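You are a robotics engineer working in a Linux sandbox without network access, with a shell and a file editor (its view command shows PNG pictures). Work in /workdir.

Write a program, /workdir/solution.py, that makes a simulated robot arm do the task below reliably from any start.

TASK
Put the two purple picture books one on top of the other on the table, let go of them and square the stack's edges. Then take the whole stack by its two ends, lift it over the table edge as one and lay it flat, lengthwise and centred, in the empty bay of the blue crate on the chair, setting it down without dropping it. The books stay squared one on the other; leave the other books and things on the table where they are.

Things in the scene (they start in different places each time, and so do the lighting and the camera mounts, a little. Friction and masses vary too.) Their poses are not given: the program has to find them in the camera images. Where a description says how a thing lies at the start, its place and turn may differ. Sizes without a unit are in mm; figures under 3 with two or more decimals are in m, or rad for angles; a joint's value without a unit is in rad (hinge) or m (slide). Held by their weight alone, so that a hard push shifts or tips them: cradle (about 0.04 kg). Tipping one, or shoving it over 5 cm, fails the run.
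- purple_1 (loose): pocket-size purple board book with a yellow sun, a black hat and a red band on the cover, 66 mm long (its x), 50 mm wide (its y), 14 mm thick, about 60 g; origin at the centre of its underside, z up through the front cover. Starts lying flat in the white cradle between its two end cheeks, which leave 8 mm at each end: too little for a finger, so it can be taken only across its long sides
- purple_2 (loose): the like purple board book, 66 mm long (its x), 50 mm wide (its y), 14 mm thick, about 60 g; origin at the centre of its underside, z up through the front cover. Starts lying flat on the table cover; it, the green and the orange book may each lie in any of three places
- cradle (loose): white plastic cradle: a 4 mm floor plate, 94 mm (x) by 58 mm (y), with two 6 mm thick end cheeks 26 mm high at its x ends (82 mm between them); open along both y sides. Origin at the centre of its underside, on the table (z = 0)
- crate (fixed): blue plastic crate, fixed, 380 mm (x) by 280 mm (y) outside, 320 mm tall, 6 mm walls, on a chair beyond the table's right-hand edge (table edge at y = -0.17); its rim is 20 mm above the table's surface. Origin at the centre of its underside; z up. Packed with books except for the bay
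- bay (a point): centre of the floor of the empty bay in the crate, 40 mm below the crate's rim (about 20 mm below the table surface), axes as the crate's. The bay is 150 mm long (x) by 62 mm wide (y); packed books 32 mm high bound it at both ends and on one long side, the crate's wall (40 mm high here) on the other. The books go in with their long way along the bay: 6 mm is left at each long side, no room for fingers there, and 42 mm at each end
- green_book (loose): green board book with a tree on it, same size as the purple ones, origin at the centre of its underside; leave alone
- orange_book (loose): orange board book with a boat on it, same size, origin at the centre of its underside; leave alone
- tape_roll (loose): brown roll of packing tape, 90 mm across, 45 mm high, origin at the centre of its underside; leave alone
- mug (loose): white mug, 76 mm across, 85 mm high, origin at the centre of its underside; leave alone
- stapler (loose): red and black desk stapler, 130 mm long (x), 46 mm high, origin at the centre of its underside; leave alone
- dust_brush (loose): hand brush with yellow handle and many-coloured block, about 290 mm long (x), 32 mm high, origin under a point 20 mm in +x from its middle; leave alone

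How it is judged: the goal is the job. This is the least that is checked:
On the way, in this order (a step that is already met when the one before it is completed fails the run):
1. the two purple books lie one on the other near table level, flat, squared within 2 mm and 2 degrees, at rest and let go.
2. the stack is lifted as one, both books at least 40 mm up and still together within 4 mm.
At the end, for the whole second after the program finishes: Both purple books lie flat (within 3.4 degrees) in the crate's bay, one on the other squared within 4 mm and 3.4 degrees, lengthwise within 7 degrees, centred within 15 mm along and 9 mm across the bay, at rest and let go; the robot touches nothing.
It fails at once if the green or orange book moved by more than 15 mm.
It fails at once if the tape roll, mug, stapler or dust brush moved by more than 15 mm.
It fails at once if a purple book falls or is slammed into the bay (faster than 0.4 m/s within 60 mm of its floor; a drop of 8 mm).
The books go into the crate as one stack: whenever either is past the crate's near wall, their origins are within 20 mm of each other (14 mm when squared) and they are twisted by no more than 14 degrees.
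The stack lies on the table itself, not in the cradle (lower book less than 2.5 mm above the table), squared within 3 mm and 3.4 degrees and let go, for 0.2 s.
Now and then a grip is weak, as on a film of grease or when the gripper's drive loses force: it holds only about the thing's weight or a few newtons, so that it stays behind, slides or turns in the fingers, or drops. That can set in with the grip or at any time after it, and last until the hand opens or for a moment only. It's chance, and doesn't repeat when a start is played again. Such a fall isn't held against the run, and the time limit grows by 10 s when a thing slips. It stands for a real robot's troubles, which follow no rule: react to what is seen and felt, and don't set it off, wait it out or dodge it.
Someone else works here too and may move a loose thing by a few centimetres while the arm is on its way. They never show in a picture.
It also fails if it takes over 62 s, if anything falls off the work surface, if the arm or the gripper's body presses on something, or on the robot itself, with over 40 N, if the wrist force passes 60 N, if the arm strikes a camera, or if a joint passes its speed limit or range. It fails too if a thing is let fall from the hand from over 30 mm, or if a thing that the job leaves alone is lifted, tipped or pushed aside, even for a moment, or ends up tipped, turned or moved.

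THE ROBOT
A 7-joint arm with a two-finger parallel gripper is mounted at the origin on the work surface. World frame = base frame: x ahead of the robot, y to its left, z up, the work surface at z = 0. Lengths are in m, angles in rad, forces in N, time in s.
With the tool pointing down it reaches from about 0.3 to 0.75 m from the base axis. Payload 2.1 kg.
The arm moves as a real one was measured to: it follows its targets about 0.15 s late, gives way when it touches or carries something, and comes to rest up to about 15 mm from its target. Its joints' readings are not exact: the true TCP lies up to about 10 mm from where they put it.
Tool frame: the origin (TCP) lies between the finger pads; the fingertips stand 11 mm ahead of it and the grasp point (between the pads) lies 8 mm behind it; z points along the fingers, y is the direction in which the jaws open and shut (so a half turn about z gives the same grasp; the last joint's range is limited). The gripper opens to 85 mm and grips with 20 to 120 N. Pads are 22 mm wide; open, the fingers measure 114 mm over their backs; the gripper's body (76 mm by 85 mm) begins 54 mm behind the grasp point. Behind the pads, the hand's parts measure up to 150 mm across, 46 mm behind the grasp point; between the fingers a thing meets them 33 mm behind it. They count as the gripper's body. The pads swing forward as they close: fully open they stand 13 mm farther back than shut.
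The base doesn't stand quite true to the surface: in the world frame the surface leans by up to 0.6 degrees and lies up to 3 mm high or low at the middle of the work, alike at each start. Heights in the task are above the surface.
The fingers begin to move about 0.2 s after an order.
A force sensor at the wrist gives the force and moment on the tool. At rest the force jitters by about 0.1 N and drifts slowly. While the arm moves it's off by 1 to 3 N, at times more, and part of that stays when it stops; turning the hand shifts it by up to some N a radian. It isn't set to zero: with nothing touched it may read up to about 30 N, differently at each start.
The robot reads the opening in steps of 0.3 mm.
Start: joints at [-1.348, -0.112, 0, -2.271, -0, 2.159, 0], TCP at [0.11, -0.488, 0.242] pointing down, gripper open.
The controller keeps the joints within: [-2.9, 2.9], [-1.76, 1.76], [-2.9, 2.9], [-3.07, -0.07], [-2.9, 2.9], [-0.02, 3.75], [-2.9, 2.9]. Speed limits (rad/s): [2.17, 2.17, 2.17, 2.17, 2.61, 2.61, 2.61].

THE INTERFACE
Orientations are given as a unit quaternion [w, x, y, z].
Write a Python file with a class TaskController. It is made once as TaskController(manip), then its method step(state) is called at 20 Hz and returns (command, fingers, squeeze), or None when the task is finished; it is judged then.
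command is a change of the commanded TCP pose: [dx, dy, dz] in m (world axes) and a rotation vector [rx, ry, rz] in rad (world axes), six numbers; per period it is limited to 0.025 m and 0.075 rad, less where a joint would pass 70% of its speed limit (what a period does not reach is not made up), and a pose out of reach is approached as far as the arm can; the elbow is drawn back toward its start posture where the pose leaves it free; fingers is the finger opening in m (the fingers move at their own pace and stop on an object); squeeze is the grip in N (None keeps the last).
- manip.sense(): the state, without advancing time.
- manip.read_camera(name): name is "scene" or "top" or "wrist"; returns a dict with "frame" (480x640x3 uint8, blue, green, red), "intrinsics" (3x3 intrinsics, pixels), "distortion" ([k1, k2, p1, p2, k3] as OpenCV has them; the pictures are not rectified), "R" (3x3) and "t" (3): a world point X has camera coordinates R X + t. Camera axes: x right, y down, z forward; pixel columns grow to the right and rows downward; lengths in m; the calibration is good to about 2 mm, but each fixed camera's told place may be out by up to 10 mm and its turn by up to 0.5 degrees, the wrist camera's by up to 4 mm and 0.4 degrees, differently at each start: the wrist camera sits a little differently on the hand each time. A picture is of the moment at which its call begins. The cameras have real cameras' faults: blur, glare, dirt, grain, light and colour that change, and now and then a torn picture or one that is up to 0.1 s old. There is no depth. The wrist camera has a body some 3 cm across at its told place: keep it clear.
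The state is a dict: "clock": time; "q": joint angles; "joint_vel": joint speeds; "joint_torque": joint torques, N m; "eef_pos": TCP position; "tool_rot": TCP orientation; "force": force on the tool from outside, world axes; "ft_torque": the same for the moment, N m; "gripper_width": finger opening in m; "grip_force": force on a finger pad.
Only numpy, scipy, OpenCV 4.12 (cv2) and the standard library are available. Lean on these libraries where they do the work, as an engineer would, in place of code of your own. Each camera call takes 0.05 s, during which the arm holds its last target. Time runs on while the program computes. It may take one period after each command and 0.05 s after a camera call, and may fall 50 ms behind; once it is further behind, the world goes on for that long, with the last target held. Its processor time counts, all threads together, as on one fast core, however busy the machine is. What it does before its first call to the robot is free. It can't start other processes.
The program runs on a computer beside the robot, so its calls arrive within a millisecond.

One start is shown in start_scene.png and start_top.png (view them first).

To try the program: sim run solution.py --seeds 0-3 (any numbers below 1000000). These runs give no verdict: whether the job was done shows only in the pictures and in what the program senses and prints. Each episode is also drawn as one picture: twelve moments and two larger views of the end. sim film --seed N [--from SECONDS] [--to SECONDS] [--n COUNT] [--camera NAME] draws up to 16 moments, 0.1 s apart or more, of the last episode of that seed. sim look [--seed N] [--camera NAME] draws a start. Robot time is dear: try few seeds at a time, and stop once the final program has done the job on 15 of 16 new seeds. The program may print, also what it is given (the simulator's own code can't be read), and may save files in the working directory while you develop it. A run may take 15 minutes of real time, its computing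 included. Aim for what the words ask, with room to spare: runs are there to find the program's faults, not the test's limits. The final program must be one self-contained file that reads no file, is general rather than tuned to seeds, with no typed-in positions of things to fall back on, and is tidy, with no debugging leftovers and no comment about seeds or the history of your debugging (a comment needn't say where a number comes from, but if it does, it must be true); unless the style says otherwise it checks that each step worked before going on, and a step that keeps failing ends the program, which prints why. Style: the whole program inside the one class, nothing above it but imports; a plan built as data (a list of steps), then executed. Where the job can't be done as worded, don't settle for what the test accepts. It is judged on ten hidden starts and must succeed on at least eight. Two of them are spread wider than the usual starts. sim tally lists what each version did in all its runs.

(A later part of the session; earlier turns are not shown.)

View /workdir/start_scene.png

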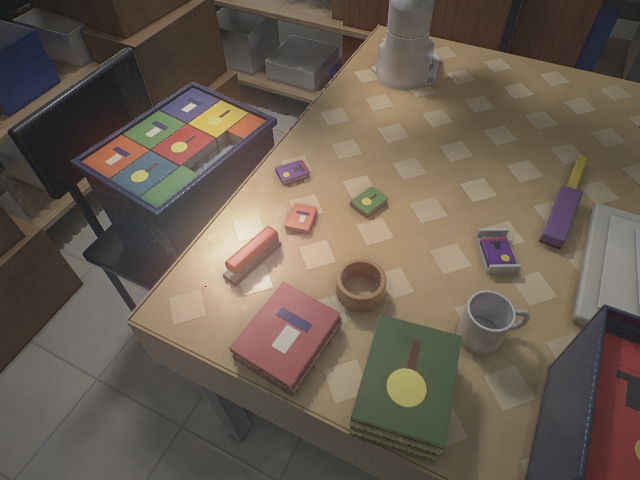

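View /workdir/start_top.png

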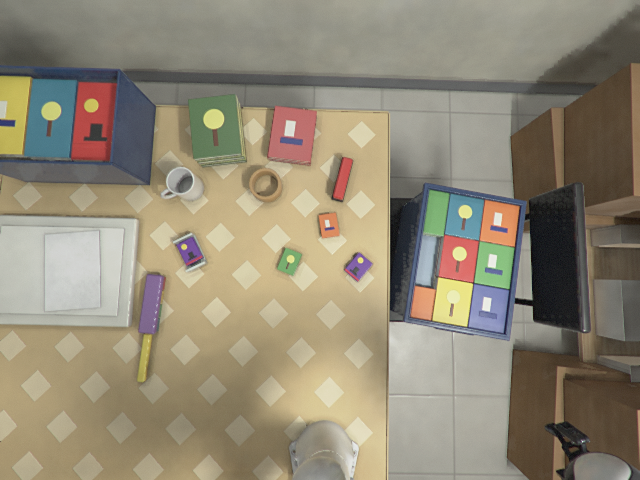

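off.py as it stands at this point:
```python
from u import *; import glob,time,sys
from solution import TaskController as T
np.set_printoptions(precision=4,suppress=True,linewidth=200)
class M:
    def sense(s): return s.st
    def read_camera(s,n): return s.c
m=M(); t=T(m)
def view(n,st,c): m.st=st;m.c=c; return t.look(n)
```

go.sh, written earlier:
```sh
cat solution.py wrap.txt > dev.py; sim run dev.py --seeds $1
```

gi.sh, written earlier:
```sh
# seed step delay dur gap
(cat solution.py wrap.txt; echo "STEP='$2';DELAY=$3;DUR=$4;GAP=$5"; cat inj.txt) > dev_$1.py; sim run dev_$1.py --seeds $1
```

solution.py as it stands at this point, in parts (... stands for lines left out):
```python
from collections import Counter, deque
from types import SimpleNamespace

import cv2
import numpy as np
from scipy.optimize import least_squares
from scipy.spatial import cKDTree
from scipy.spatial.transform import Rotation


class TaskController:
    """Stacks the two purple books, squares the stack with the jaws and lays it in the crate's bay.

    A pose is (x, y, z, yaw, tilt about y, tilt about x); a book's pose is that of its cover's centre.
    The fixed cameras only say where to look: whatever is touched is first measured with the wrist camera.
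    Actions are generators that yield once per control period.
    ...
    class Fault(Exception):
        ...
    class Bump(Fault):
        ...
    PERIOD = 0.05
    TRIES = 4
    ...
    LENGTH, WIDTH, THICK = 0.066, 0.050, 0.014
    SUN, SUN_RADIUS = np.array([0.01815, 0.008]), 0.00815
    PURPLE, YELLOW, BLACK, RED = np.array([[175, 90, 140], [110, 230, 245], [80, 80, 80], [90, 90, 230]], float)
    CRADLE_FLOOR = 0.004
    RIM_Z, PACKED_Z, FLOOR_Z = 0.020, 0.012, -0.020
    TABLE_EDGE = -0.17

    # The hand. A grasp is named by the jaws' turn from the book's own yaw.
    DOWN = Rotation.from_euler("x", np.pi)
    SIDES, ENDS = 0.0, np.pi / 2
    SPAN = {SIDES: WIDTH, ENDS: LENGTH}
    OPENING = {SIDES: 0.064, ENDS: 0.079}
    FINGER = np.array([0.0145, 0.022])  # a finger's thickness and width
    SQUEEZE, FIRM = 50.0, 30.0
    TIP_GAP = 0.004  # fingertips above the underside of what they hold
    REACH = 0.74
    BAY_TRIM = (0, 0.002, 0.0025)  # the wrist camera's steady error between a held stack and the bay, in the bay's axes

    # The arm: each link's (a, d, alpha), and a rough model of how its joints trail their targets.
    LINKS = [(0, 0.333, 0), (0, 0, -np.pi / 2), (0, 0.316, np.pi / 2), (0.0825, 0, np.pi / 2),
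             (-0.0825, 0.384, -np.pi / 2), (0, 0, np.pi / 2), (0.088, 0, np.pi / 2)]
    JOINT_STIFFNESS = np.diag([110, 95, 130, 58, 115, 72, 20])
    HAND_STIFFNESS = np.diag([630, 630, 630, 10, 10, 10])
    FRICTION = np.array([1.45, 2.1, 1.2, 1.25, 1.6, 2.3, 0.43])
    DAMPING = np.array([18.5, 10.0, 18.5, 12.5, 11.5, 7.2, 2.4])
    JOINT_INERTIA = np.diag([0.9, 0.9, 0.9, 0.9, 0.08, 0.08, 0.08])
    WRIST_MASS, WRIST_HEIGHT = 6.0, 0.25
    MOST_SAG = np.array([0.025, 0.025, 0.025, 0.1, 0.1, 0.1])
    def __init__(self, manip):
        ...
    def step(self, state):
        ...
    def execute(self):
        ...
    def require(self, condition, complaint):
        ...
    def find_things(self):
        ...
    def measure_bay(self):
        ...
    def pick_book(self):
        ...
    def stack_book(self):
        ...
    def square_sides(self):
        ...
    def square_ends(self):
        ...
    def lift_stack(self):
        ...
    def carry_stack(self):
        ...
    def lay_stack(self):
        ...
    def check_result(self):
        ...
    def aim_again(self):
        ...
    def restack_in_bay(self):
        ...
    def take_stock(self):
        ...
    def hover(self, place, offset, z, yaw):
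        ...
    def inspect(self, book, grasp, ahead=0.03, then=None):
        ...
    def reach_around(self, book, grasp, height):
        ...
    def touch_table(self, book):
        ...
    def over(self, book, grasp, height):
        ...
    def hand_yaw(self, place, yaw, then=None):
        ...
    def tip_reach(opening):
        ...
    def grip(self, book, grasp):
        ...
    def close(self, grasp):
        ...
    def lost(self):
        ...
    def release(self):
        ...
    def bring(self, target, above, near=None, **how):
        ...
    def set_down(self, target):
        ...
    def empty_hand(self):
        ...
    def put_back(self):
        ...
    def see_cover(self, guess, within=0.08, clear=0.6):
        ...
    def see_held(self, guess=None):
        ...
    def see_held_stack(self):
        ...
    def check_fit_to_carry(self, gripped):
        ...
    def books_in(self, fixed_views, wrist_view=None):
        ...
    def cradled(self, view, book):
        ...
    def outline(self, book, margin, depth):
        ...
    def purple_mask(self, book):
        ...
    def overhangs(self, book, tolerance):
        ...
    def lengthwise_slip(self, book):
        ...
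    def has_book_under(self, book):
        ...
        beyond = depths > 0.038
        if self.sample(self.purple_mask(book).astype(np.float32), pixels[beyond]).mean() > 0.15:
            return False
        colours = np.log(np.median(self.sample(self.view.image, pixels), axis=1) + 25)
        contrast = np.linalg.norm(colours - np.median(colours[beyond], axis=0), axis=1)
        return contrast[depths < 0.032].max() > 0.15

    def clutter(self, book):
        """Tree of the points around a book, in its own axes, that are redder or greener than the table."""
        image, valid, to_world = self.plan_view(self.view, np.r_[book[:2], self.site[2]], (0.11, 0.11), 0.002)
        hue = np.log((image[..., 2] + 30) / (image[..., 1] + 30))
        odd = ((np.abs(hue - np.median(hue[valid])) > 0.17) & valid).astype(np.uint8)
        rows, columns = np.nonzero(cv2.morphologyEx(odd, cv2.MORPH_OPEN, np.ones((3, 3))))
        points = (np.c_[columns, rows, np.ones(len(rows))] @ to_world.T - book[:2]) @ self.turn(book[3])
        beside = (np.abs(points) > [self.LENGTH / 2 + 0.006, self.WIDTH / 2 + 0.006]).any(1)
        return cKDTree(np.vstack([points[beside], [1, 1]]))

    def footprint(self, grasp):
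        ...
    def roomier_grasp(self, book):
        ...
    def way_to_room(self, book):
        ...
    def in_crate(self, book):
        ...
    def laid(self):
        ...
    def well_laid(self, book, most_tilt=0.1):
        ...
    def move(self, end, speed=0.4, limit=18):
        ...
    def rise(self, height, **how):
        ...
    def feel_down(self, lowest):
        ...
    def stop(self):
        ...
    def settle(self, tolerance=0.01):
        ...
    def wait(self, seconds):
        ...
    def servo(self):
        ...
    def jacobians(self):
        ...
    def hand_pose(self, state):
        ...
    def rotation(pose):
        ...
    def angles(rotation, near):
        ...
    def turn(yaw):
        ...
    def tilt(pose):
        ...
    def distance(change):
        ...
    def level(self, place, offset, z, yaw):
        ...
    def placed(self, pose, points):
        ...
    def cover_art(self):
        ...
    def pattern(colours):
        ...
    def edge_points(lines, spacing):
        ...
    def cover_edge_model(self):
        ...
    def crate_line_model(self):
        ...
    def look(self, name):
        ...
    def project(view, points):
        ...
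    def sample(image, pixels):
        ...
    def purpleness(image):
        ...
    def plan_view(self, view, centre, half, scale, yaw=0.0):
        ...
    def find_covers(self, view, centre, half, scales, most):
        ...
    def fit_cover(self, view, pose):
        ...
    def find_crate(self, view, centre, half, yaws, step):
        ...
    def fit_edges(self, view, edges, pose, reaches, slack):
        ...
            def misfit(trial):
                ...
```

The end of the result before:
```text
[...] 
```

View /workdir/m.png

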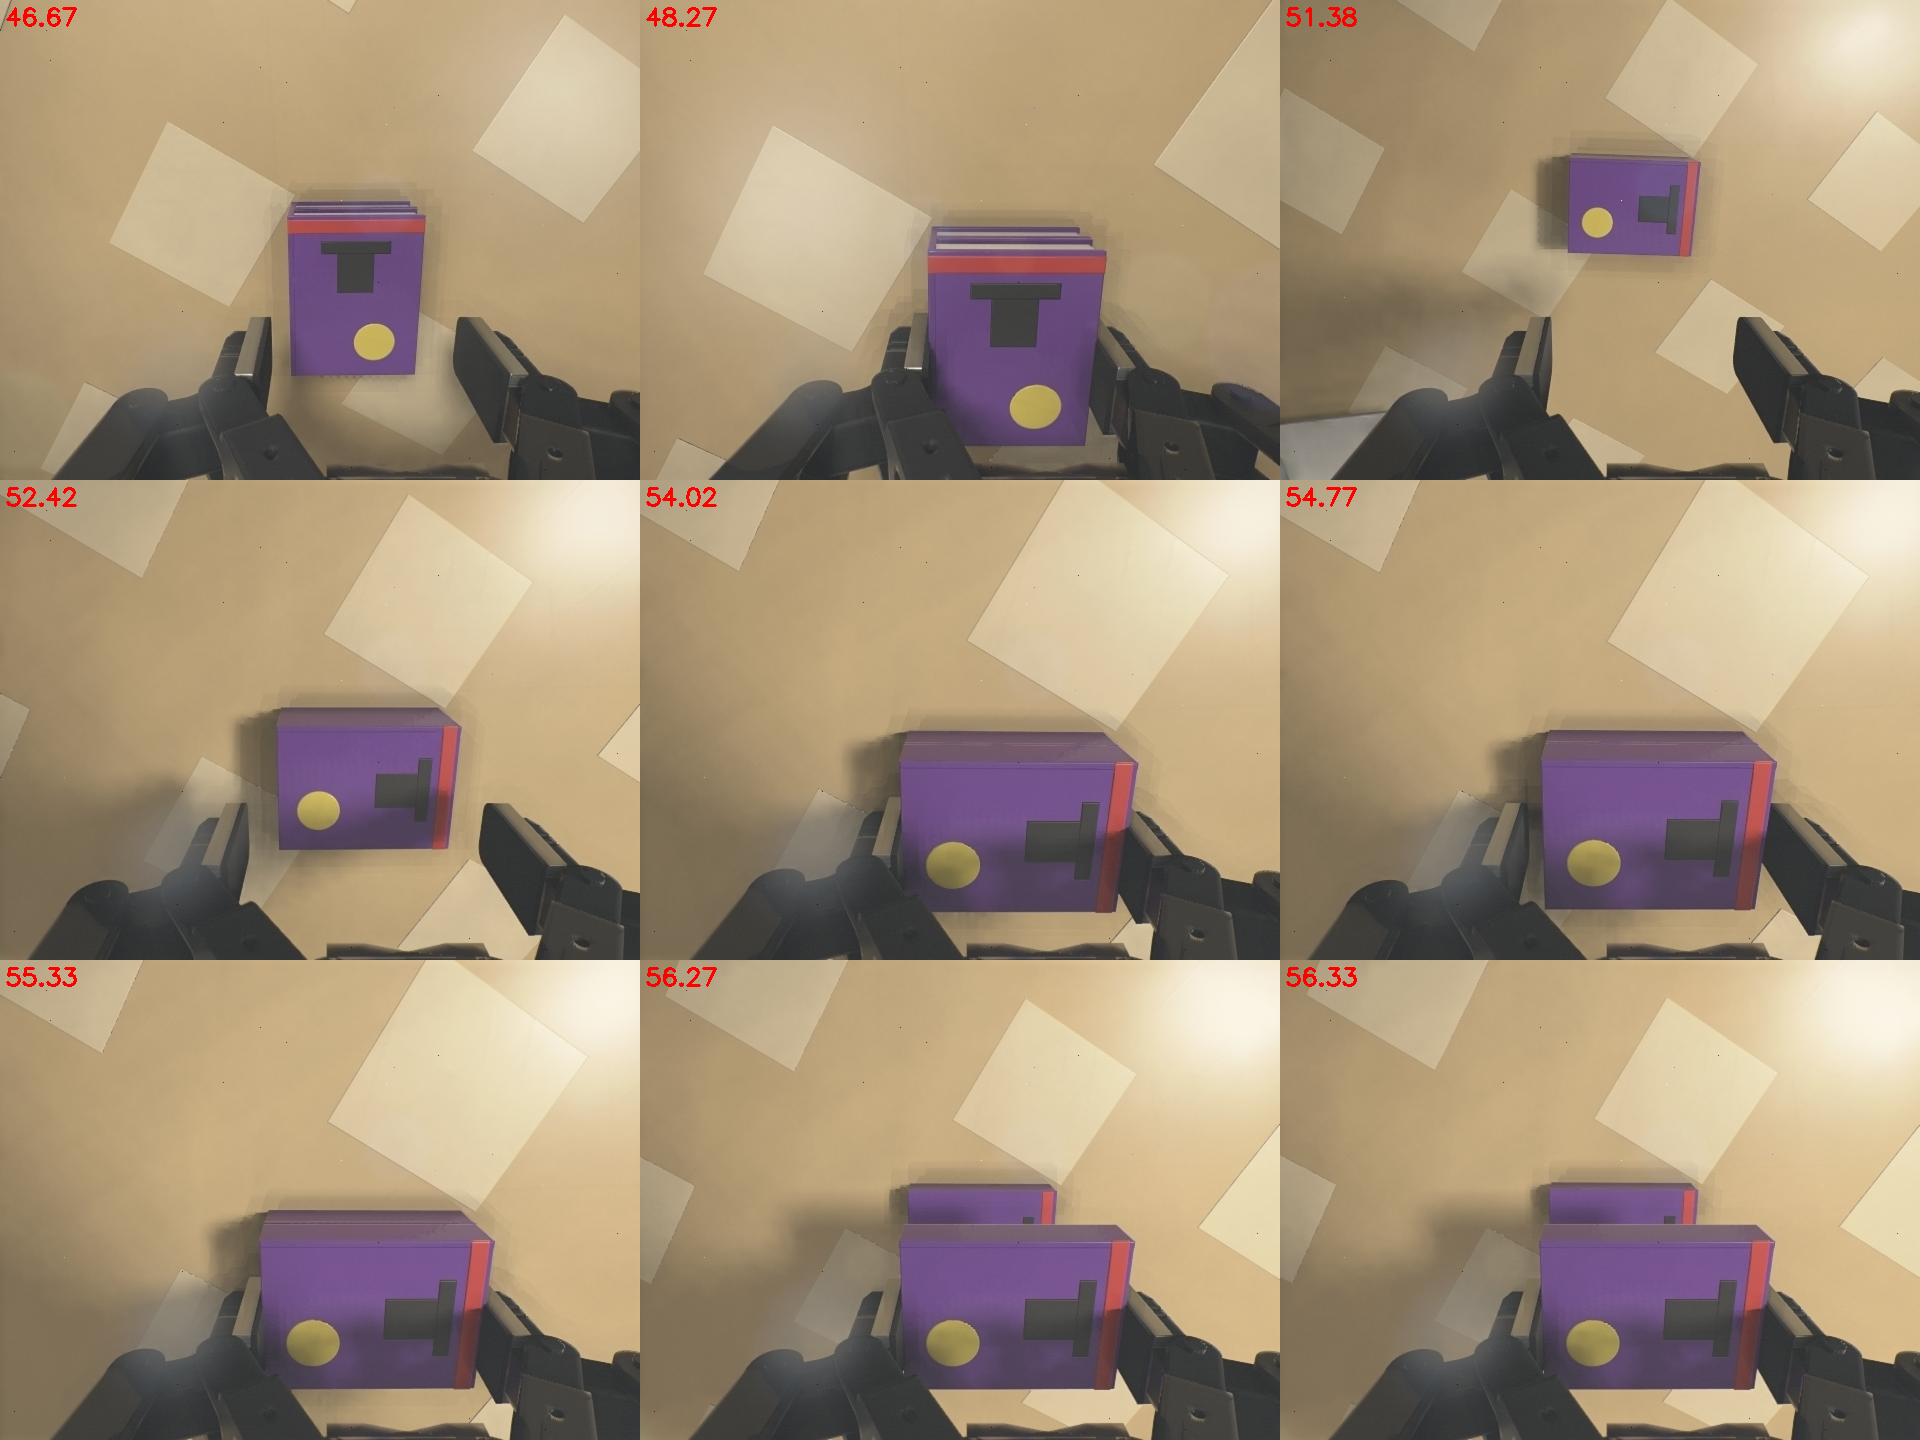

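```bash
cd /workdir; mv d/r* old/; sed 's/SQUEEZE, FIRM = 50.0, 30.0/SQUEEZE, FIRM = 20.0, 10.0/' solution.py | cat - wrap.txt > dev_r.py; sim run dev_r.py --seeds 26; python3 -c "
import pickle,glob
L,P=pickle.load(open(sorted(glob.glob('d/r*'))[-1],'rb'))
print([(round(l[0]['clock'],2),round(l[0]['grip_force']),round(l[0]['gripper_width']*1e3,1)) for l in L if l[6] in('lift',)])"
```

```text
seed 26: ran (33.51 s, 0.21 s of it while the program computed)
  peaks (forces smoothed over 0.04 s; joint_speed as a share of its limit): {'wrist_N': 8.93, 'joint_speed': 0.72}
  printed:
    32.2 s: the stack lies in the bay.
    find@0.0 measure bay@0.1 pick@2.8 [w49.5 [-0.7 -1.   3.8 -7.1 -0.  -0. ]] stack@10.6 [down True [ 0.9  0.2 -0.9]] square sides@14.3 [w49.5 [-0.4 -0.9 17.4 -0.5 -0.  -0. ]] square ends@16.8 [w65.7 [   1.4   -1.    20.7 1566.6   -0.     0. ]] lift@22.5 [w65.7 [   1.4   -1.    20.4 1566.7   -0.     0. ]] carry@24.3 lay@27.2 [down True [ 0.3 -0.4 -1.6]] check@30.7 [FINAL [  0.6  -0.3  -1.8  -1.   -4.4 -22.4]] [FINAL [  0.4  -2.1  -2.   -2.1  -3.5 -44.1]]
    bias -0.0009539192452175398 -0.001716687487376918 minshare 0.82 d/r1799217665643662935.pkl
seed 26 drawn, picture: /workdir/pics/film_34_26.png
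1 run
[(22.46, 0, 78.9), (22.56, 0, 78.9), (22.61, 0, 78.9), (22.66, 0, 78.9), (22.71, 0, 78.9), (22.76, 0, 73.4), (22.81, 0, 66.2), (22.86, 24, 65.7), (22.91, 24, 65.7), (22.96, 24, 65.7), (23.01, 24, 65.7), (23.11, 24, 65.7), (23.16, 24, 65.7), (23.21, 24, 65.7), (23.26, 24, 65.7), (23.31, 24, 65.7), (23.36, 24, 65.7), (23.41, 24, 65.7), (23.46, 24, 65.7), (23.51, 24, 65.7), (23.56, 24, 65.7), (23.61, 24, 65.7), (23.66, 24, 65.7), (23.71, 24, 65.7), (23.76, 24, 65.7), (23.81, 24, 65.7), (23.86, 24, 65.7), (23.91, 24, 65.7), (23.96, 24, 65.7), (24.01, 24, 65.7), (24.06, 24, 65.7), (24.11, 24, 65.7), (24.16, 24, 65.7), (24.21, 24, 65.7), (24.26, 24, 65.7)]
```

```bash
cd /workdir; python3 - <<'E'
s=open('solution.py').read()
def rep(a,b,n=1):
    global s
    assert s.count(a)==n,(s.count(a),a); s=s.replace(a,b)
rep("from scipy.spatial.transform import Rotation\n","from scipy.spatial.transform import Rotation\nfrom scipy.stats import theilslopes\n")
rep('''    def clutter(self''','''    def twist(self, book):
        """The lower book's turn against the upper, from its lower edge on the side facing the camera."""
        side = np.sign(self.rotation(book).inv().apply(self.view.eye - book[:3])[1])
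        along, out = np.linspace(-0.027, 0.027, 19), np.linspace(-0.005, 0.005, 51)
        x, y = np.meshgrid(along, side * (self.WIDTH / 2 + out), indexing="ij")
        pixels = self.project(self.view, self.placed(book, np.dstack([x, y, np.full_like(x, -2 * self.THICK)])))
        purple = cv2.GaussianBlur(self.purpleness(self.sample(self.view.image, pixels)), (0, 0), 2, sigmaY=0.7)
        above = purple - purple[:, -5:].mean(1, keepdims=True)
        edge = (np.cumsum(above[:, ::-1] > 0.4 * np.median(above.max(1)), axis=1) > 0).sum(1)
        return side * theilslopes(edge * (out[1] - out[0]), along).slope

    def clutter(self''')
open('solution.py','w').write(s)
E
cat > t12.py <<'E'
from off import *
fs=sorted(glob.glob('old/r*')+glob.glob('d/r*'),key=lambda f:f.split('/')[1])[2:]
for f in fs[-int(sys.argv[1]):]:
  L,P=pickle.load(open(f,'rb')); o=[];ts=np.array([l[0]['clock'] for l in L])
  for n,s,c in P[4:]:
    step=L[np.searchsorted(ts,s['clock']+1e-6)-1][6]
    if n!='wrist' or step not in('square ends','lift','carry') or s['eef_pos'][2]>.1: continue
    t.pose=None;v=view(n,s,c);t.view=v
    cs=t.find_covers(v,np.r_[s['eef_pos'][:2],s['eef_pos'][2]+.018 if s['grip_force'] else .034],(.06,.06),np.linspace(.88,1.12,7),3)
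    if cs: b,q=t.fit_cover(v,cs[0].pose);o.append('%s %.1f'%(step[:2],np.degrees(t.twist(b))))
  print(f[-8:-4],*o)
E
python3 t12.py 50
```

```text
2442 sq -0.5 sq -0.8 li -0.5 li -0.6 ca -0.7
2779 sq -0.2 sq 0.0 li 0.0 li 0.0 ca 0.0
0759 sq 0.8 sq 0.2 li 0.5 li 0.3 ca 0.2
2609 sq 0.0 sq 0.0 li 0.0 li 0.0 ca -0.2
3886 sq 0.0 sq 0.0 li 0.0 li 0.0 ca 0.0
4310 sq 1.0 sq 0.5 li 0.3 li 0.0 ca 0.4
6688 sq 0.0 sq 0.0 li 0.0 li 0.0 ca -0.2
7978 sq -0.2 sq -0.4 li -0.5 li -0.8 ca -0.8
4178 sq 0.0 sq 0.0 li 0.0 li 0.0 ca 0.0
1458 sq 0.0 sq 0.5 li 0.0 li 0.4 ca 1.0
6213 sq 0.0 sq 0.0 li 0.0 li 0.0 ca 0.0
5271 sq 0.0 sq -0.6 li -0.4 li 0.0 ca -0.2
8730 sq -0.0 sq -0.0 li -0.0 li -0.0 ca -0.0
6456 sq -0.3 sq 0.0 li -0.2 li -0.2 ca 0.0 sq -5.3 sq -1.5 li -1.6 li -1.3 ca -1.1
6820 sq -0.0 sq -0.6 li -0.0 li -0.5 ca -1.0 sq 0.3
9427 sq -0.0 sq -0.0 li -0.0 li -0.5 ca -0.9
3538 sq -0.0 sq -0.5 li -0.0 li -0.2 li -0.0 li -0.0 li -0.0 sq -0.0 sq -0.2 li -0.0 li -0.2 ca -0.0 sq -1.0 sq -3.8 li -7.6 li -3.8 ca -0.5
9059
1839 sq 0.8 sq 0.0 li 0.0 li 0.0 ca 0.0
3222 sq 0.0 sq 0.0 li 0.0 li 0.0 ca 0.0
4020 sq 0.0 sq 0.0 li 0.0 li 0.0 ca 0.0
1771 sq -0.0 sq -0.0 li -0.0 li -0.2 ca -0.0
4311 sq 0.0 sq 0.0 li 0.0 li 0.0 ca 0.0
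4338 sq 0.0 sq 0.0 li 0.0 li 0.0 ca 0.2
0518 sq 1.0 sq -0.5 li 0.0 li 0.0 ca -0.3
4240 sq 0.0 sq 0.0 li 0.0 li 0.0 ca -0.2
7481 sq -0.0 sq -0.0 li -0.0 li -0.4 ca 1.6 sq -5.6 sq -5.5 li -5.5 li -5.1 ca -4.6
4445
8867 sq 0.0 sq -0.6 li -0.8 li -0.3 ca 0.0 sq -3.8 sq -2.4 li -2.5 li -2.1 ca -2.3
3359 sq 0.0 sq 0.0 li 0.0 li 0.0 li 0.5 li 1.1 li 1.3 sq 2.9 sq 2.8 li 2.9 li -0.0 sq -0.4 sq -0.0 li -0.0 li -0.2
2935 sq -0.6 sq -0.5 li -0.5 li 0.0 ca -0.3 ca 0.0
```

```bash
cd /workdir && cat -n solution.py | sed -n 1,520p
```

```bash
cd /workdir && cat -n solution.py | sed -n 520,1000p
```

```bash
cd /workdir && cat go.sh gi.sh wrap.txt t12.py; ls; sim tally
```

```text
     1	from collections import Counter, deque
     2	from types import SimpleNamespace
     3	
     4	import cv2
     5	import numpy as np
     6	from scipy.optimize import least_squares
     7	from scipy.spatial import cKDTree
     8	from scipy.spatial.transform import Rotation
     9	from scipy.stats import theilslopes
    10	
    11	
    12	class TaskController:
    13	    """Stacks the two purple books, squares the stack with the jaws and lays it in the crate's bay.
    14	
    15	    A pose is (x, y, z, yaw, tilt about y, tilt about x); a book's pose is that of its cover's centre.
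    16	    The fixed cameras only say where to look: whatever is touched is first measured with the wrist camera.
    17	    Actions are generators that yield once per control period.
    18	    """
    19	
    20	    class Fault(Exception):
    21	        """A step did not work."""
    22	
    23	    class Bump(Fault):
    24	        """The hand, or what it holds, met something."""
    25	
    26	    PERIOD = 0.05
    27	    TRIES = 4
    28	
    29	    # The things.
    30	    LENGTH, WIDTH, THICK = 0.066, 0.050, 0.014
    31	    SUN, SUN_RADIUS = np.array([0.01815, 0.008]), 0.00815
    32	    PURPLE, YELLOW, BLACK, RED = np.array([[175, 90, 140], [110, 230, 245], [80, 80, 80], [90, 90, 230]], float)
    33	    CRADLE_FLOOR = 0.004
    34	    RIM_Z, PACKED_Z, FLOOR_Z = 0.020, 0.012, -0.020
    35	    TABLE_EDGE = -0.17
    36	
    37	    # The hand. A grasp is named by the jaws' turn from the book's own yaw.
    38	    DOWN = Rotation.from_euler("x", np.pi)
    39	    SIDES, ENDS = 0.0, np.pi / 2
    40	    SPAN = {SIDES: WIDTH, ENDS: LENGTH}
    41	    OPENING = {SIDES: 0.064, ENDS: 0.079}
    42	    FINGER = np.array([0.0145, 0.022])  # a finger's thickness and width
    43	    SQUEEZE, FIRM = 50.0, 30.0
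    44	    TIP_GAP = 0.004  # fingertips above the underside of what they hold
    45	    REACH = 0.74
    46	    BAY_TRIM = (0, 0.002, 0.0025)  # the wrist camera's steady error between a held stack and the bay, in the bay's axes
    47	
    48	    # The arm: each link's (a, d, alpha), and a rough model of how its joints trail their targets.
    49	    LINKS = [(0, 0.333, 0), (0, 0, -np.pi / 2), (0, 0.316, np.pi / 2), (0.0825, 0, np.pi / 2),
    50	             (-0.0825, 0.384, -np.pi / 2), (0, 0, np.pi / 2), (0.088, 0, np.pi / 2)]
    51	    JOINT_STIFFNESS = np.diag([110, 95, 130, 58, 115, 72, 20])
    52	    HAND_STIFFNESS = np.diag([630, 630, 630, 10, 10, 10])
    53	    FRICTION = np.array([1.45, 2.1, 1.2, 1.25, 1.6, 2.3, 0.43])
    54	    DAMPING = np.array([18.5, 10.0, 18.5, 12.5, 11.5, 7.2, 2.4])
    55	    JOINT_INERTIA = np.diag([0.9, 0.9, 0.9, 0.9, 0.08, 0.08, 0.08])
    56	    WRIST_MASS, WRIST_HEIGHT = 6.0, 0.25
    57	    MOST_SAG = np.array([0.025, 0.025, 0.025, 0.1, 0.1, 0.1])
    58	
    59	    def __init__(self, manip):
    60	        self.manip = manip
    61	        self.maps = {}
    62	        self.art = self.cover_art()
    63	        self.cover_edges = self.cover_edge_model()
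    64	        self.crate_lines = self.crate_line_model()
    65	        self.bay_edges = self.edge_points(self.crate_lines[:4], 0.003)
    66	
    67	        # Each step: name, action, and the step to take up if it fails.
    68	        # An action may return the name of the step to go on with; otherwise the next one follows.
    69	        self.plan = [
    70	            ("find", self.find_things, "find"),
    71	            ("measure bay", self.measure_bay, "measure bay"),
    72	            ("pick", self.pick_book, "take stock"),
    73	            ("stack", self.stack_book, "take stock"),
    74	            ("square sides", self.square_sides, "take stock"),
    75	            ("square ends", self.square_ends, "take stock"),
    76	            ("lift", self.lift_stack, "take stock"),
    77	            ("carry", self.carry_stack, "take stock"),
    78	            ("lay", self.lay_stack, "aim again"),
    79	            ("check", self.check_result, "take stock"),
    80	            ("aim again", self.aim_again, "take stock"),
    81	            ("restack in bay", self.restack_in_bay, "take stock"),
    82	            ("take stock", self.take_stock, "take stock"),
    83	        ]
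    84	        self.faults = Counter()
    85	        self.job = self.execute()
    86	
    87	        self.state = self.pose = self.goal = self.sent = self.path = self.aims = None
    88	        self.sag, self.sliding = np.zeros(6), np.zeros(7)
    89	        self.forces = deque(maxlen=5)
    90	        self.speed = 0.0
    91	        self.touching = False
    92	        self.opening = 0.085
    93	
    94	        self.top = self.base = self.bay = None  # the two books and the bay
    95	        self.crates = []                        # the fixed cameras' ideas of where the bay is, best first
    96	        self.site = None                        # where the base book last lay on the table
    97	        self.view = None                        # the last wrist picture in which a book was measured
    98	        self.glimpse = None                     # where a partly hidden book seemed to be
    99	        self.grasp = self.held = self.source = None  # how, where in the hand and from where something is held
   100	        self.shift = None                       # a move of the stack that makes room at its ends
   101	        self.made_room = False
   102	        self.side_bias = self.height_bias = None  # the wrist camera's error against the fingers
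   103	
   104	    def step(self, state):
   105	        self.state = state
   106	        pose = self.hand_pose(state)
   107	        if self.goal is None:
   108	            self.pose = self.goal = self.sent = pose
   109	            self.path, self.aims = deque([pose] * 3, maxlen=3), deque([pose] * 5, maxlen=5)
   110	        self.speed = self.distance(pose - self.pose) / self.PERIOD
   111	        self.pose = pose
   112	        self.forces.append(np.array(state["force"]))
   113	        if next(self.job, "finished") == "finished":
   114	            return None
   115	        return self.servo(), self.opening, self.SQUEEZE
   116	
   117	    def execute(self):
   118	        names = [name for name, _, _ in self.plan]
   119	        index = 0
   120	        while True:
   121	            name, action, fallback = self.plan[index]
   122	            try:
   123	                following = yield from action()
   124	            except self.Fault as fault:
   125	                print(f"{self.state['clock']:.1f} s: step '{name}' failed: {fault}")
   126	                self.faults[name] += 1
   127	                if self.faults[name] >= self.TRIES:
   128	                    print(f"Giving up: step '{name}' failed {self.TRIES} times, last because {fault}.")
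   129	                    yield from self.empty_hand()
   130	                    return
   131	                following = fallback
   132	            if following == "done":
   133	                print(f"{self.state['clock']:.1f} s: the stack lies in the bay.")
   134	                return
   135	            index = names.index(following) if following else index + 1
   136	
   137	    def require(self, condition, complaint):
   138	        if not condition:
   139	            raise self.Fault(complaint)
   140	
   141	    # ------------------------------------------------------------------- steps
   142	
   143	    def find_things(self):
   144	        """Find both books and the crate roughly. The book in the cradle is to go on top."""
   145	        yield
   146	        views = [self.look("top"), self.look("scene")]
   147	        crates = [self.find_crate(view, np.array([0.52, self.TABLE_EDGE - 0.16, 0]), 0.18,
   148	                                  np.radians(np.arange(-36, 37, 2.0)), 0.005) for view in views]
   149	        self.crates = [crate.pose for crate in sorted(crates, key=lambda c: -c.match) if crate.match > 0.3]
   150	        self.require(self.crates, "the crate is not to be seen")
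   151	        books = self.books_in(views)
   152	        self.require(len(books) >= 2, "two purple books are not to be seen")
   153	        self.base, self.top = (book.pose for book in sorted(books[:2], key=lambda b: np.mean(b.cradled)))
   154	        self.site = self.base
   155	
   156	    def measure_bay(self):
   157	        """Measure the bay from above, with the hand turned as it will be when it lays the stack there."""
   158	        tries = self.faults["measure bay"]
   159	        guess = self.crates[tries % len(self.crates)] if self.bay is None else self.bay
   160	        yield from self.hover(guess, (0.072, 0.019), 0.13 - 0.015 * tries, guess[3] - self.ENDS)
   161	        found = []
   162	        for _ in range(4):
   163	            view = self.look("wrist")
   164	            rough = self.find_crate(view, guess, 0.045, guess[3] + np.radians(np.arange(-4, 5, 1.0)), 0.003)
   165	            pose, share = self.fit_edges(view, self.bay_edges, rough.pose, (0.009, 0.006, 0.003),
   166	                                         (0.02, 0.02, 0.02, 0.1, 0.001, 0.001))
   167	            if share > 0.6 - 0.05 * tries and abs(pose[2]) < 0.025:
   168	                if found and self.distance(pose - found[-1]) < 0.002:
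   169	                    self.bay = (pose + found[-1]) / 2 * [1, 1, 1, 1, 0, 0]
   170	                    return
   171	                found.append(pose)
   172	            yield
   173	        raise self.Fault("the bay's edges are not clear in the picture")
   174	
   175	    def pick_book(self):
   176	        grasp = self.ENDS if self.in_crate(self.top) else self.SIDES
   177	        self.top = yield from self.inspect(self.top, grasp)
   178	        if self.height_bias is not None and grasp == self.SIDES:
   179	            grasp = self.roomier_grasp(self.top)
   180	        self.top = yield from self.reach_around(self.top, grasp, self.THICK)
   181	        yield from self.grip(self.top, grasp)
   182	        if self.side_bias is None:
   183	            self.side_bias = np.clip(self.held[1], -0.006, 0.006)
   184	        yield from self.rise(0.085)
   185	
   186	    def stack_book(self):
   187	        """Lay the held book on the other, or on the table if the other has fallen into the crate."""
   188	        first = self.in_crate(self.base)
   189	        if first:
   190	            target = self.site
   191	            yield from self.bring(target, 0.085)
   192	            yield from self.settle()
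   193	        else:
   194	            self.base = self.site = yield from self.inspect(self.base, self.grasp, ahead=0.075)
   195	            target = self.base * [1, 1, 1, 1, 0, 0] + [0, 0, self.THICK, 0, 0, 0]
   196	        yield from self.see_held()
   197	        self.top = target
   198	        yield from self.bring(target, 0.008)
   199	        yield from self.settle(0.002)
   200	        yield from self.set_down(target)
   201	        yield from self.release()
   202	        if first:
   203	            self.top, self.base = self.base, target
   204	            yield from self.rise(0.07)
   205	            return "pick"
   206	        self.top = yield from self.see_cover(target)
   207	        self.require(abs(self.top[2] - target[2]) < 0.005 and self.tilt(self.top) < 0.1,
   208	                     "the book does not lie flat on the other")
   209	        self.require(not self.overhangs(self.top, 0.005), "the book lies too far off the other to be squared")
   210	
   211	    def square_sides(self):
   212	        """Close the jaws on the long sides of both books, which lines them up and turns them alike."""
   213	        self.top = yield from self.reach_around(self.top, self.SIDES, 2 * self.THICK)
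   214	        yield from self.grip(self.top, self.SIDES)
   215	        if self.shift is not None:
   216	            target, self.shift = self.top + np.r_[self.shift, 0, 0, 0, 0], None
   217	            yield from self.rise(0.02)
   218	            yield from self.bring(target, 0.02)
   219	            yield from self.set_down(target)
   220	            self.top = target
   221	        yield from self.release()
   222	        yield from self.rise(0.045)
   223	
   224	    def square_ends(self):
   225	        """Close the jaws on the ends of both books, let go, and check that the stack stands square."""
   226	        self.top = yield from self.inspect(self.top, self.ENDS, then=self.bay[3] - self.ENDS)
   227	        if not self.in_crate(self.top):
   228	            self.site = self.top - [0, 0, self.THICK, 0, 0, 0]
   229	            self.shift = None if self.made_room else self.way_to_room(self.top)
   230	            if self.shift is not None:
   231	                self.made_room = True
   232	                return "square sides"
   233	        self.top = yield from self.reach_around(self.top, self.ENDS, 2 * self.THICK)
   234	        yield from self.grip(self.top, self.ENDS)
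   235	        yield from self.release()
   236	        yield from self.wait(0.4)
   237	        self.top = yield from self.see_cover(self.top)
   238	        self.require(not self.overhangs(self.top, 0.002), "the books are not square")
   239	
   240	    def lift_stack(self):
   241	        yield from self.grip(self.top, self.ENDS)
   242	        gripped = self.held
   243	        yield from self.rise(0.062)
   244	        yield from self.check_fit_to_carry(gripped)
   245	
   246	    def carry_stack(self):
   247	        """Turn the stack while it is over the table and check it at the edge; then cross to the bay."""
   248	        target, yaw = self.laid(), self.bay[3] - self.ENDS
   249	        if not self.in_crate(self.pose):
   250	            gripped, start = self.held, self.placed(self.pose, self.held[:3])
   251	            way = np.clip((start[1] - self.TABLE_EDGE - 0.07) / (start[1] - target[1]), 0, 1)
   252	            yield from self.bring(np.r_[start + way * (target[:3] - start) * [1, 1, 0], target[3:]], 0, yaw)
   253	            yield from self.check_fit_to_carry(gripped)
   254	        yield from self.bring(target, 0.078, yaw)
   255	        yield from self.settle()
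   256	        yield from self.see_held_stack()
   257	
   258	    def lay_stack(self):
   259	        target = self.top = self.laid()
   260	        yield from self.bring(target, self.RIM_Z - self.FLOOR_Z + 0.01)
   261	        yield from self.settle(0.0015)
   262	        yield from self.set_down(target)
   263	        yield from self.release()
   264	
   265	    def check_result(self):
   266	        """Look at the stack from close by, which shows a tilt best, then from above, which shows its edges."""
   267	        self.top = yield from self.see_cover(self.top)
   268	        self.require(self.well_laid(self.top, 0.055), "the stack does not lie flat and centred in the bay")
   269	        yield from self.rise(0.06)
   270	        self.top = yield from self.inspect(self.top, self.ENDS)
   271	        self.require(self.well_laid(self.top), "the stack was disturbed as the hand left it")
   272	        self.require(not self.overhangs(self.top, 0.003), "the books in the bay are not square")
   273	        return "done"
   274	
   275	    def aim_again(self):
   276	        """The stack did not go into the bay: if it is still held, lift it and measure the bay anew."""
   277	        if self.grasp is None or self.lost():
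   278	            return "take stock"
   279	        self.stop()
   280	        yield from self.rise(0.07 - self.goal[2], limit=np.inf)
   281	        yield from self.measure_bay()
   282	        return "carry"
   283	
   284	    def restack_in_bay(self):
   285	        """The books fell into the bay and slid apart lengthwise: put the upper one back over the lower."""
   286	        target = self.top + np.r_[self.turn(self.top[3]) @ [self.lengthwise_slip(self.top), 0], 0, 0, 0, 0]
   287	        self.top = yield from self.reach_around(self.top, self.ENDS, self.THICK)
   288	        yield from self.grip(self.top, self.ENDS)
   289	        yield from self.rise(0.005)
   290	        yield from self.set_down(target)
   291	        yield from self.release()
   292	        self.top = target
   293	        yield from self.rise(0.045)
   294	        return "square ends"
   295	
   296	    def take_stock(self):
   297	        """After a failure: free the hand, see how the books lie now, and name the step to go on with."""
   298	        yield from self.empty_hand()
   299	        spot = [self.pose, self.top, self.site, self.bay][self.faults["take stock"]]
   300	        yield from self.hover(spot, (0.03, 0), 0.2, self.hand_yaw(spot, self.goal[3]))
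   301	        books = [book.pose for book in self.books_in([self.look("top"), self.look("scene")], self.look("wrist"))]
   302	        self.require(books, "no purple book is to be seen face up")
   303	        if len(books) >= 2 and np.linalg.norm((books[0] - books[1])[:2]) > 0.7 * self.WIDTH:
   304	            overlap = np.linalg.norm((books[0] - books[1])[:2]) < self.LENGTH and abs(books[0][2] - books[1][2]) > 0.005
   305	            self.base, self.top = sorted(books[:2], key=lambda book: book[2] if overlap else
   306	                                         np.linalg.norm((book - self.site)[:2]))
   307	            return "pick"
   308	        book = max(books[:2], key=lambda book: book[2])
   309	        book = yield from self.inspect(book, self.ENDS if self.in_crate(book) else self.SIDES)
   310	        if self.well_laid(book) and not self.overhangs(book, 0.003):
   311	            return "done"
   312	        flat = self.tilt(book) < 0.12
   313	        if not self.in_crate(book):
   314	            self.require(not flat or book[2] > self.site[2] + 0.6 * self.THICK, "only one purple book is to be seen")
   315	        self.top = book
   316	        if flat and not self.overhangs(book, 0.005):
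   317	            return "square ends" if self.in_crate(book) else "square sides"
   318	        if flat and self.in_crate(book) and abs(book[2] - self.laid()[2]) < 0.007:
   319	            return "restack in bay"
   320	        self.base = np.r_[book[:2], book[2] - self.THICK, book[3], 0, 0]
   321	        return "pick"
   322	
   323	    # ---------------------------------------------------------------- handling
   324	
   325	    def hover(self, place, offset, z, yaw):
   326	        """Come to rest at a viewpoint; one that is out of reach is traded for a higher one."""
   327	        goal = self.level(place, offset, z, yaw)
   328	        radius = np.linalg.norm(goal[:2])
   329	        excess = max(radius - self.REACH, 0)
   330	        goal[:3] += excess * np.r_[-goal[:2] / radius, 2.0]
   331	        yield from self.move(goal)
   332	        yield from self.settle()
   333	
   334	    def inspect(self, book, grasp, ahead=0.03, then=None):
   335	        """Hover beside a book, turned for the grasp, and measure it; from higher up if it isn't all in sight."""
   336	        yaw = self.hand_yaw(book, book[3] + grasp, then)
   337	        for higher, clear in ((0, 0.87), (0.03, 0.8), (0.06, 0.6)):
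   338	            yield from self.hover(book, (ahead, 0), book[2] + 0.088 + higher, yaw)
   339	            try:
   340	                return (yield from self.see_cover(book, clear=clear))
   341	            except self.Fault:
   342	                book = np.r_[self.glimpse, book[2:]]
   343	        raise self.Fault("the book is not seen clearly where it should be")
   344	
   345	    def reach_around(self, book, grasp, height):
   346	        """Lower the open fingers around the top `height` of a book or stack. Returns its last measured pose."""
   347	        calibrating = self.height_bias is None
   348	        self.opening = 0.078 if calibrating else self.OPENING[grasp]
   349	        for _ in range(3):
   350	            if abs(np.sin(self.goal[3] - book[3] - grasp)) > 0.3:
   351	                yield from self.rise(book[2] + 0.045 - self.goal[2])
   352	                book = yield from self.inspect(book, grasp)
   353	            if self.distance((self.over(book, grasp, 0) - self.goal) * [1, 1, 0, 1, 0, 0]) < 0.006:
   354	                break
   355	            yield from self.rise(book[2] + 0.03 - self.goal[2])
   356	            yield from self.move(self.over(book, grasp, 0.014 + self.tip_reach(self.opening)))
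   357	            yield from self.settle()
   358	            book = yield from self.see_cover(book)
   359	        else:
   360	            raise self.Fault("the book does not stay where it was seen")
   361	        yield from self.move(self.over(book, grasp, self.goal[2] - book[2]))
   362	        if calibrating:
   363	            yield from self.touch_table(book)
   364	        goal = self.over(book, grasp, self.TIP_GAP - height + self.tip_reach(self.SPAN[grasp]) + self.height_bias)
   365	        yield from self.move(goal, speed=0.08, limit=9)
   366	        yield from self.settle(0.002)
   367	        self.require(self.pose[2] < goal[2] + 0.004, "the fingers do not get down beside the book")
   368	        return book
   369	
   370	    def touch_table(self, book):
   371	        """Feel for the table beside the cradled book, to learn how wrong the camera's heights are."""
   372	        table = self.over(book, self.SIDES, self.tip_reach(self.opening) - self.THICK - self.CRADLE_FLOOR)
   373	        yield from self.move(table + [0, 0, 0.008, 0, 0, 0], speed=0.08, limit=9)
   374	        yield from self.feel_down(table[2] - 0.01)
   375	        self.height_bias = np.clip(self.pose[2] - table[2], -0.007, 0.005)
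   376	
   377	    def over(self, book, grasp, height):
   378	        """The hand's pose when it is centred over a book for the grasp."""
   379	        yaw = self.hand_yaw(book, book[3] + grasp)
   380	        return self.level(book, (0, -(self.side_bias or 0)), book[2] + height, yaw)
   381	
   382	    def hand_yaw(self, place, yaw, then=None):
   383	        """The nearest equal of yaw (a half turn makes no difference) that the last joint can reach at place."""
   384	        bearing = np.arctan2(place[1], place[0])
   385	        options = [a for a in yaw + np.pi * np.arange(-4, 5) if abs(a - bearing) < 2.5]
   386	        roomy = [a for a in options if abs(a - bearing) < 2.25 or abs(a - self.goal[3]) < 0.3]
   387	        return min(roomy, key=lambda a: abs(a - self.goal[3]) + (0 if then is None else abs(a - then)))
   388	
   389	    @staticmethod
   390	    def tip_reach(opening):
   391	        """How far the fingertips stand ahead of the TCP: they swing back as the jaws open."""
   392	        return np.interp(opening, [0.02, 0.05, 0.066, 0.076, 0.085], [0.011, 0.008, 0.0045, 0.0014, -0.002])
   393	
   394	    def grip(self, book, grasp):
   395	        """Close on a book or stack; check by the jaws' width, their force and the camera that it is held."""
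   396	        self.source, self.touching = self.goal, True
   397	        yield from self.close(grasp)
   398	        if self.state["grip_force"] < self.FIRM and not self.lost():
   399	            yield from self.release()
   400	            yield from self.close(grasp)
   401	        self.require(-0.004 < self.state["gripper_width"] - self.SPAN[grasp] < 0.001,
   402	                     f"the jaws closed to {1000 * self.state['gripper_width']:.1f} mm")
   403	        self.require(self.state["grip_force"] > self.FIRM, "the grip is weak")
   404	        yield from self.see_held(book)
   405	
   406	    def close(self, grasp):
   407	        self.grasp, self.opening = grasp, 0.0
   408	        yield from self.wait(0.3)
   409	        for _ in range(12):
   410	            width = self.state["gripper_width"]
   411	            yield from self.wait(0.1)
   412	            if abs(width - self.state["gripper_width"]) < 0.0004:
   413	                return
   414	
   415	    def lost(self):
   416	        return self.grasp is not None and self.state["gripper_width"] < self.SPAN[self.grasp] - 0.006
   417	
   418	    def release(self):
   419	        self.opening = np.clip(self.state["gripper_width"] + 0.006, self.OPENING[self.grasp], 0.085)
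   420	        self.grasp = self.held = None
   421	        yield from self.wait(0.25)
   422	        for _ in range(20):
   423	            if self.state["gripper_width"] > self.opening - 0.002:
   424	                return
   425	            yield
   426	        raise self.Fault("the jaws do not open")
   427	
   428	    def bring(self, target, above, near=None, **how):
   429	        """Move what is held until it is level and straight above target, its yaw the same or half a turn off."""
   430	        yaw = self.hand_yaw(target, target[3] - self.held[3])
   431	        if near is not None:
   432	            yaw += np.pi * round((near - yaw) / np.pi)
   433	        hand = Rotation.from_euler("z", yaw + self.held[3]) * self.rotation(self.held).inv()
   434	        place = target[:3] + [0, 0, above] - hand.apply(self.held[:3])
   435	        yield from self.move(np.r_[place, self.angles(hand, yaw)], **how)
   436	
   437	    def set_down(self, target):
   438	        """Lower what is held until it is felt to rest, and check that it does so at target's height."""
   439	        try:
   440	            yield from self.bring(target, 0.007, speed=0.07, limit=9)
   441	            yield from self.feel_down(target[2] - self.held[2] - 0.022)
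   442	        except self.Bump:
   443	            self.stop()
   444	        if self.placed(self.pose, self.held[:3])[2] > target[2] + 0.0045:
   445	            yield from self.wait(0.15)
   446	            book = yield from self.see_held()
   447	            self.require(book[2] < target[2] + 0.007, "it meets something before it is down")
   448	
   449	    def empty_hand(self):
   450	        """Put anything still held back where it came from, and go up with open fingers."""
   451	        self.stop()
   452	        if self.grasp is not None and not self.lost():
   453	            try:
   454	                yield from self.put_back()
   455	                yield from self.release()
   456	            except self.Fault as fault:
   457	                print(f"While putting the load back: {fault}")
   458	                self.stop()
   459	        self.grasp = self.held = None
   460	        yield from self.rise(0.09 - self.goal[2], limit=np.inf)
   461	        self.opening = 0.085
   462	
   463	    def put_back(self):
   464	        if self.distance(self.goal - self.source) < 0.006:
   465	            return
   466	        if np.linalg.norm((self.goal - self.source)[:2]) > 0.006:
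   467	            yield from self.rise(max(self.source[2], 0) + 0.065 - self.goal[2], limit=np.inf)
   468	            yield from self.move(np.r_[self.source[:2], self.goal[2], self.source[3:]])
   469	        try:
   470	            yield from self.move(self.source + [0, 0, 0.02, 0, 0, 0], speed=0.08, limit=9)
   471	            yield from self.feel_down(self.source[2] - 0.02)
   472	        except self.Bump:
   473	            self.stop()
   474	
   475	    # ------------------------------------------------------- judging the scene
   476	
   477	    def see_cover(self, guess, within=0.08, clear=0.6):
   478	        """Measure the cover nearest to guess with the wrist camera; the share clear of its edges must fit."""
   479	        self.glimpse = guess[:2]
   480	        for _ in range(3):
   481	            view = self.look("wrist")
   482	            covers = self.find_covers(view, guess[:3], [within + 0.03] * 2, np.linspace(0.88, 1.12, 7), 4)
   483	            for cover in sorted(covers, key=lambda c: np.linalg.norm((c.pose - guess)[:3])):
   484	                if np.linalg.norm((cover.pose - guess)[:2]) < within:
   485	                    pose, share = self.fit_cover(view, cover.pose)
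   486	                    if share > clear:
   487	                        self.view = view
   488	                        return pose
   489	                    if cover.match > 0.6:
   490	                        self.glimpse = cover.pose[:2]
   491	            yield
   492	        raise self.Fault("the book is not seen where it should be")
   493	
   494	    def see_held(self, guess=None):
   495	        """Measure where in the hand the held book is. A slight tilt is taken for the camera's noise."""
   496	        if guess is None:
   497	            guess = self.placed(self.pose, self.held[:3])
   498	        book = yield from self.see_cover(np.r_[guess[:3], 0, 0, 0], 0.035)
   499	        to_hand = self.rotation(self.view.hand).inv()
   500	        held = np.r_[to_hand.apply((book - self.view.hand)[:3]), self.angles(to_hand * self.rotation(book), 0)]
   501	        self.require(np.linalg.norm(held[:3]) < 0.045 and self.tilt(held) < 0.5, "the book is not well in the hand")
   502	        self.held = held if self.tilt(held) > 0.05 else held * [1, 1, 1, 1, 0, 0]
   503	        return book
   504	
   505	    def see_held_stack(self):
   506	        for _ in range(2):
   507	            book = yield from self.see_held()
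   508	            if self.has_book_under(book) and not self.overhangs(book, 0.003):
   509	                return
   510	        raise self.Fault("the lower book is not square under the upper one")
   511	
   512	    def check_fit_to_carry(self, gripped):
   513	        """Both books must be in a firm hand, and still where they were gripped."""
   514	        yield from self.settle()
   515	        yield from self.see_held_stack()
   516	        moved = self.held - gripped
   517	        self.require(np.linalg.norm(moved[:3]) < 0.003 and self.tilt(moved) < 0.1, "the stack slides in the fingers")
   518	        self.require(self.state["grip_force"] > self.FIRM, "the grip has gone weak")
   519	
   520	    def books_in(self, fixed_views, wrist_view=None):
```

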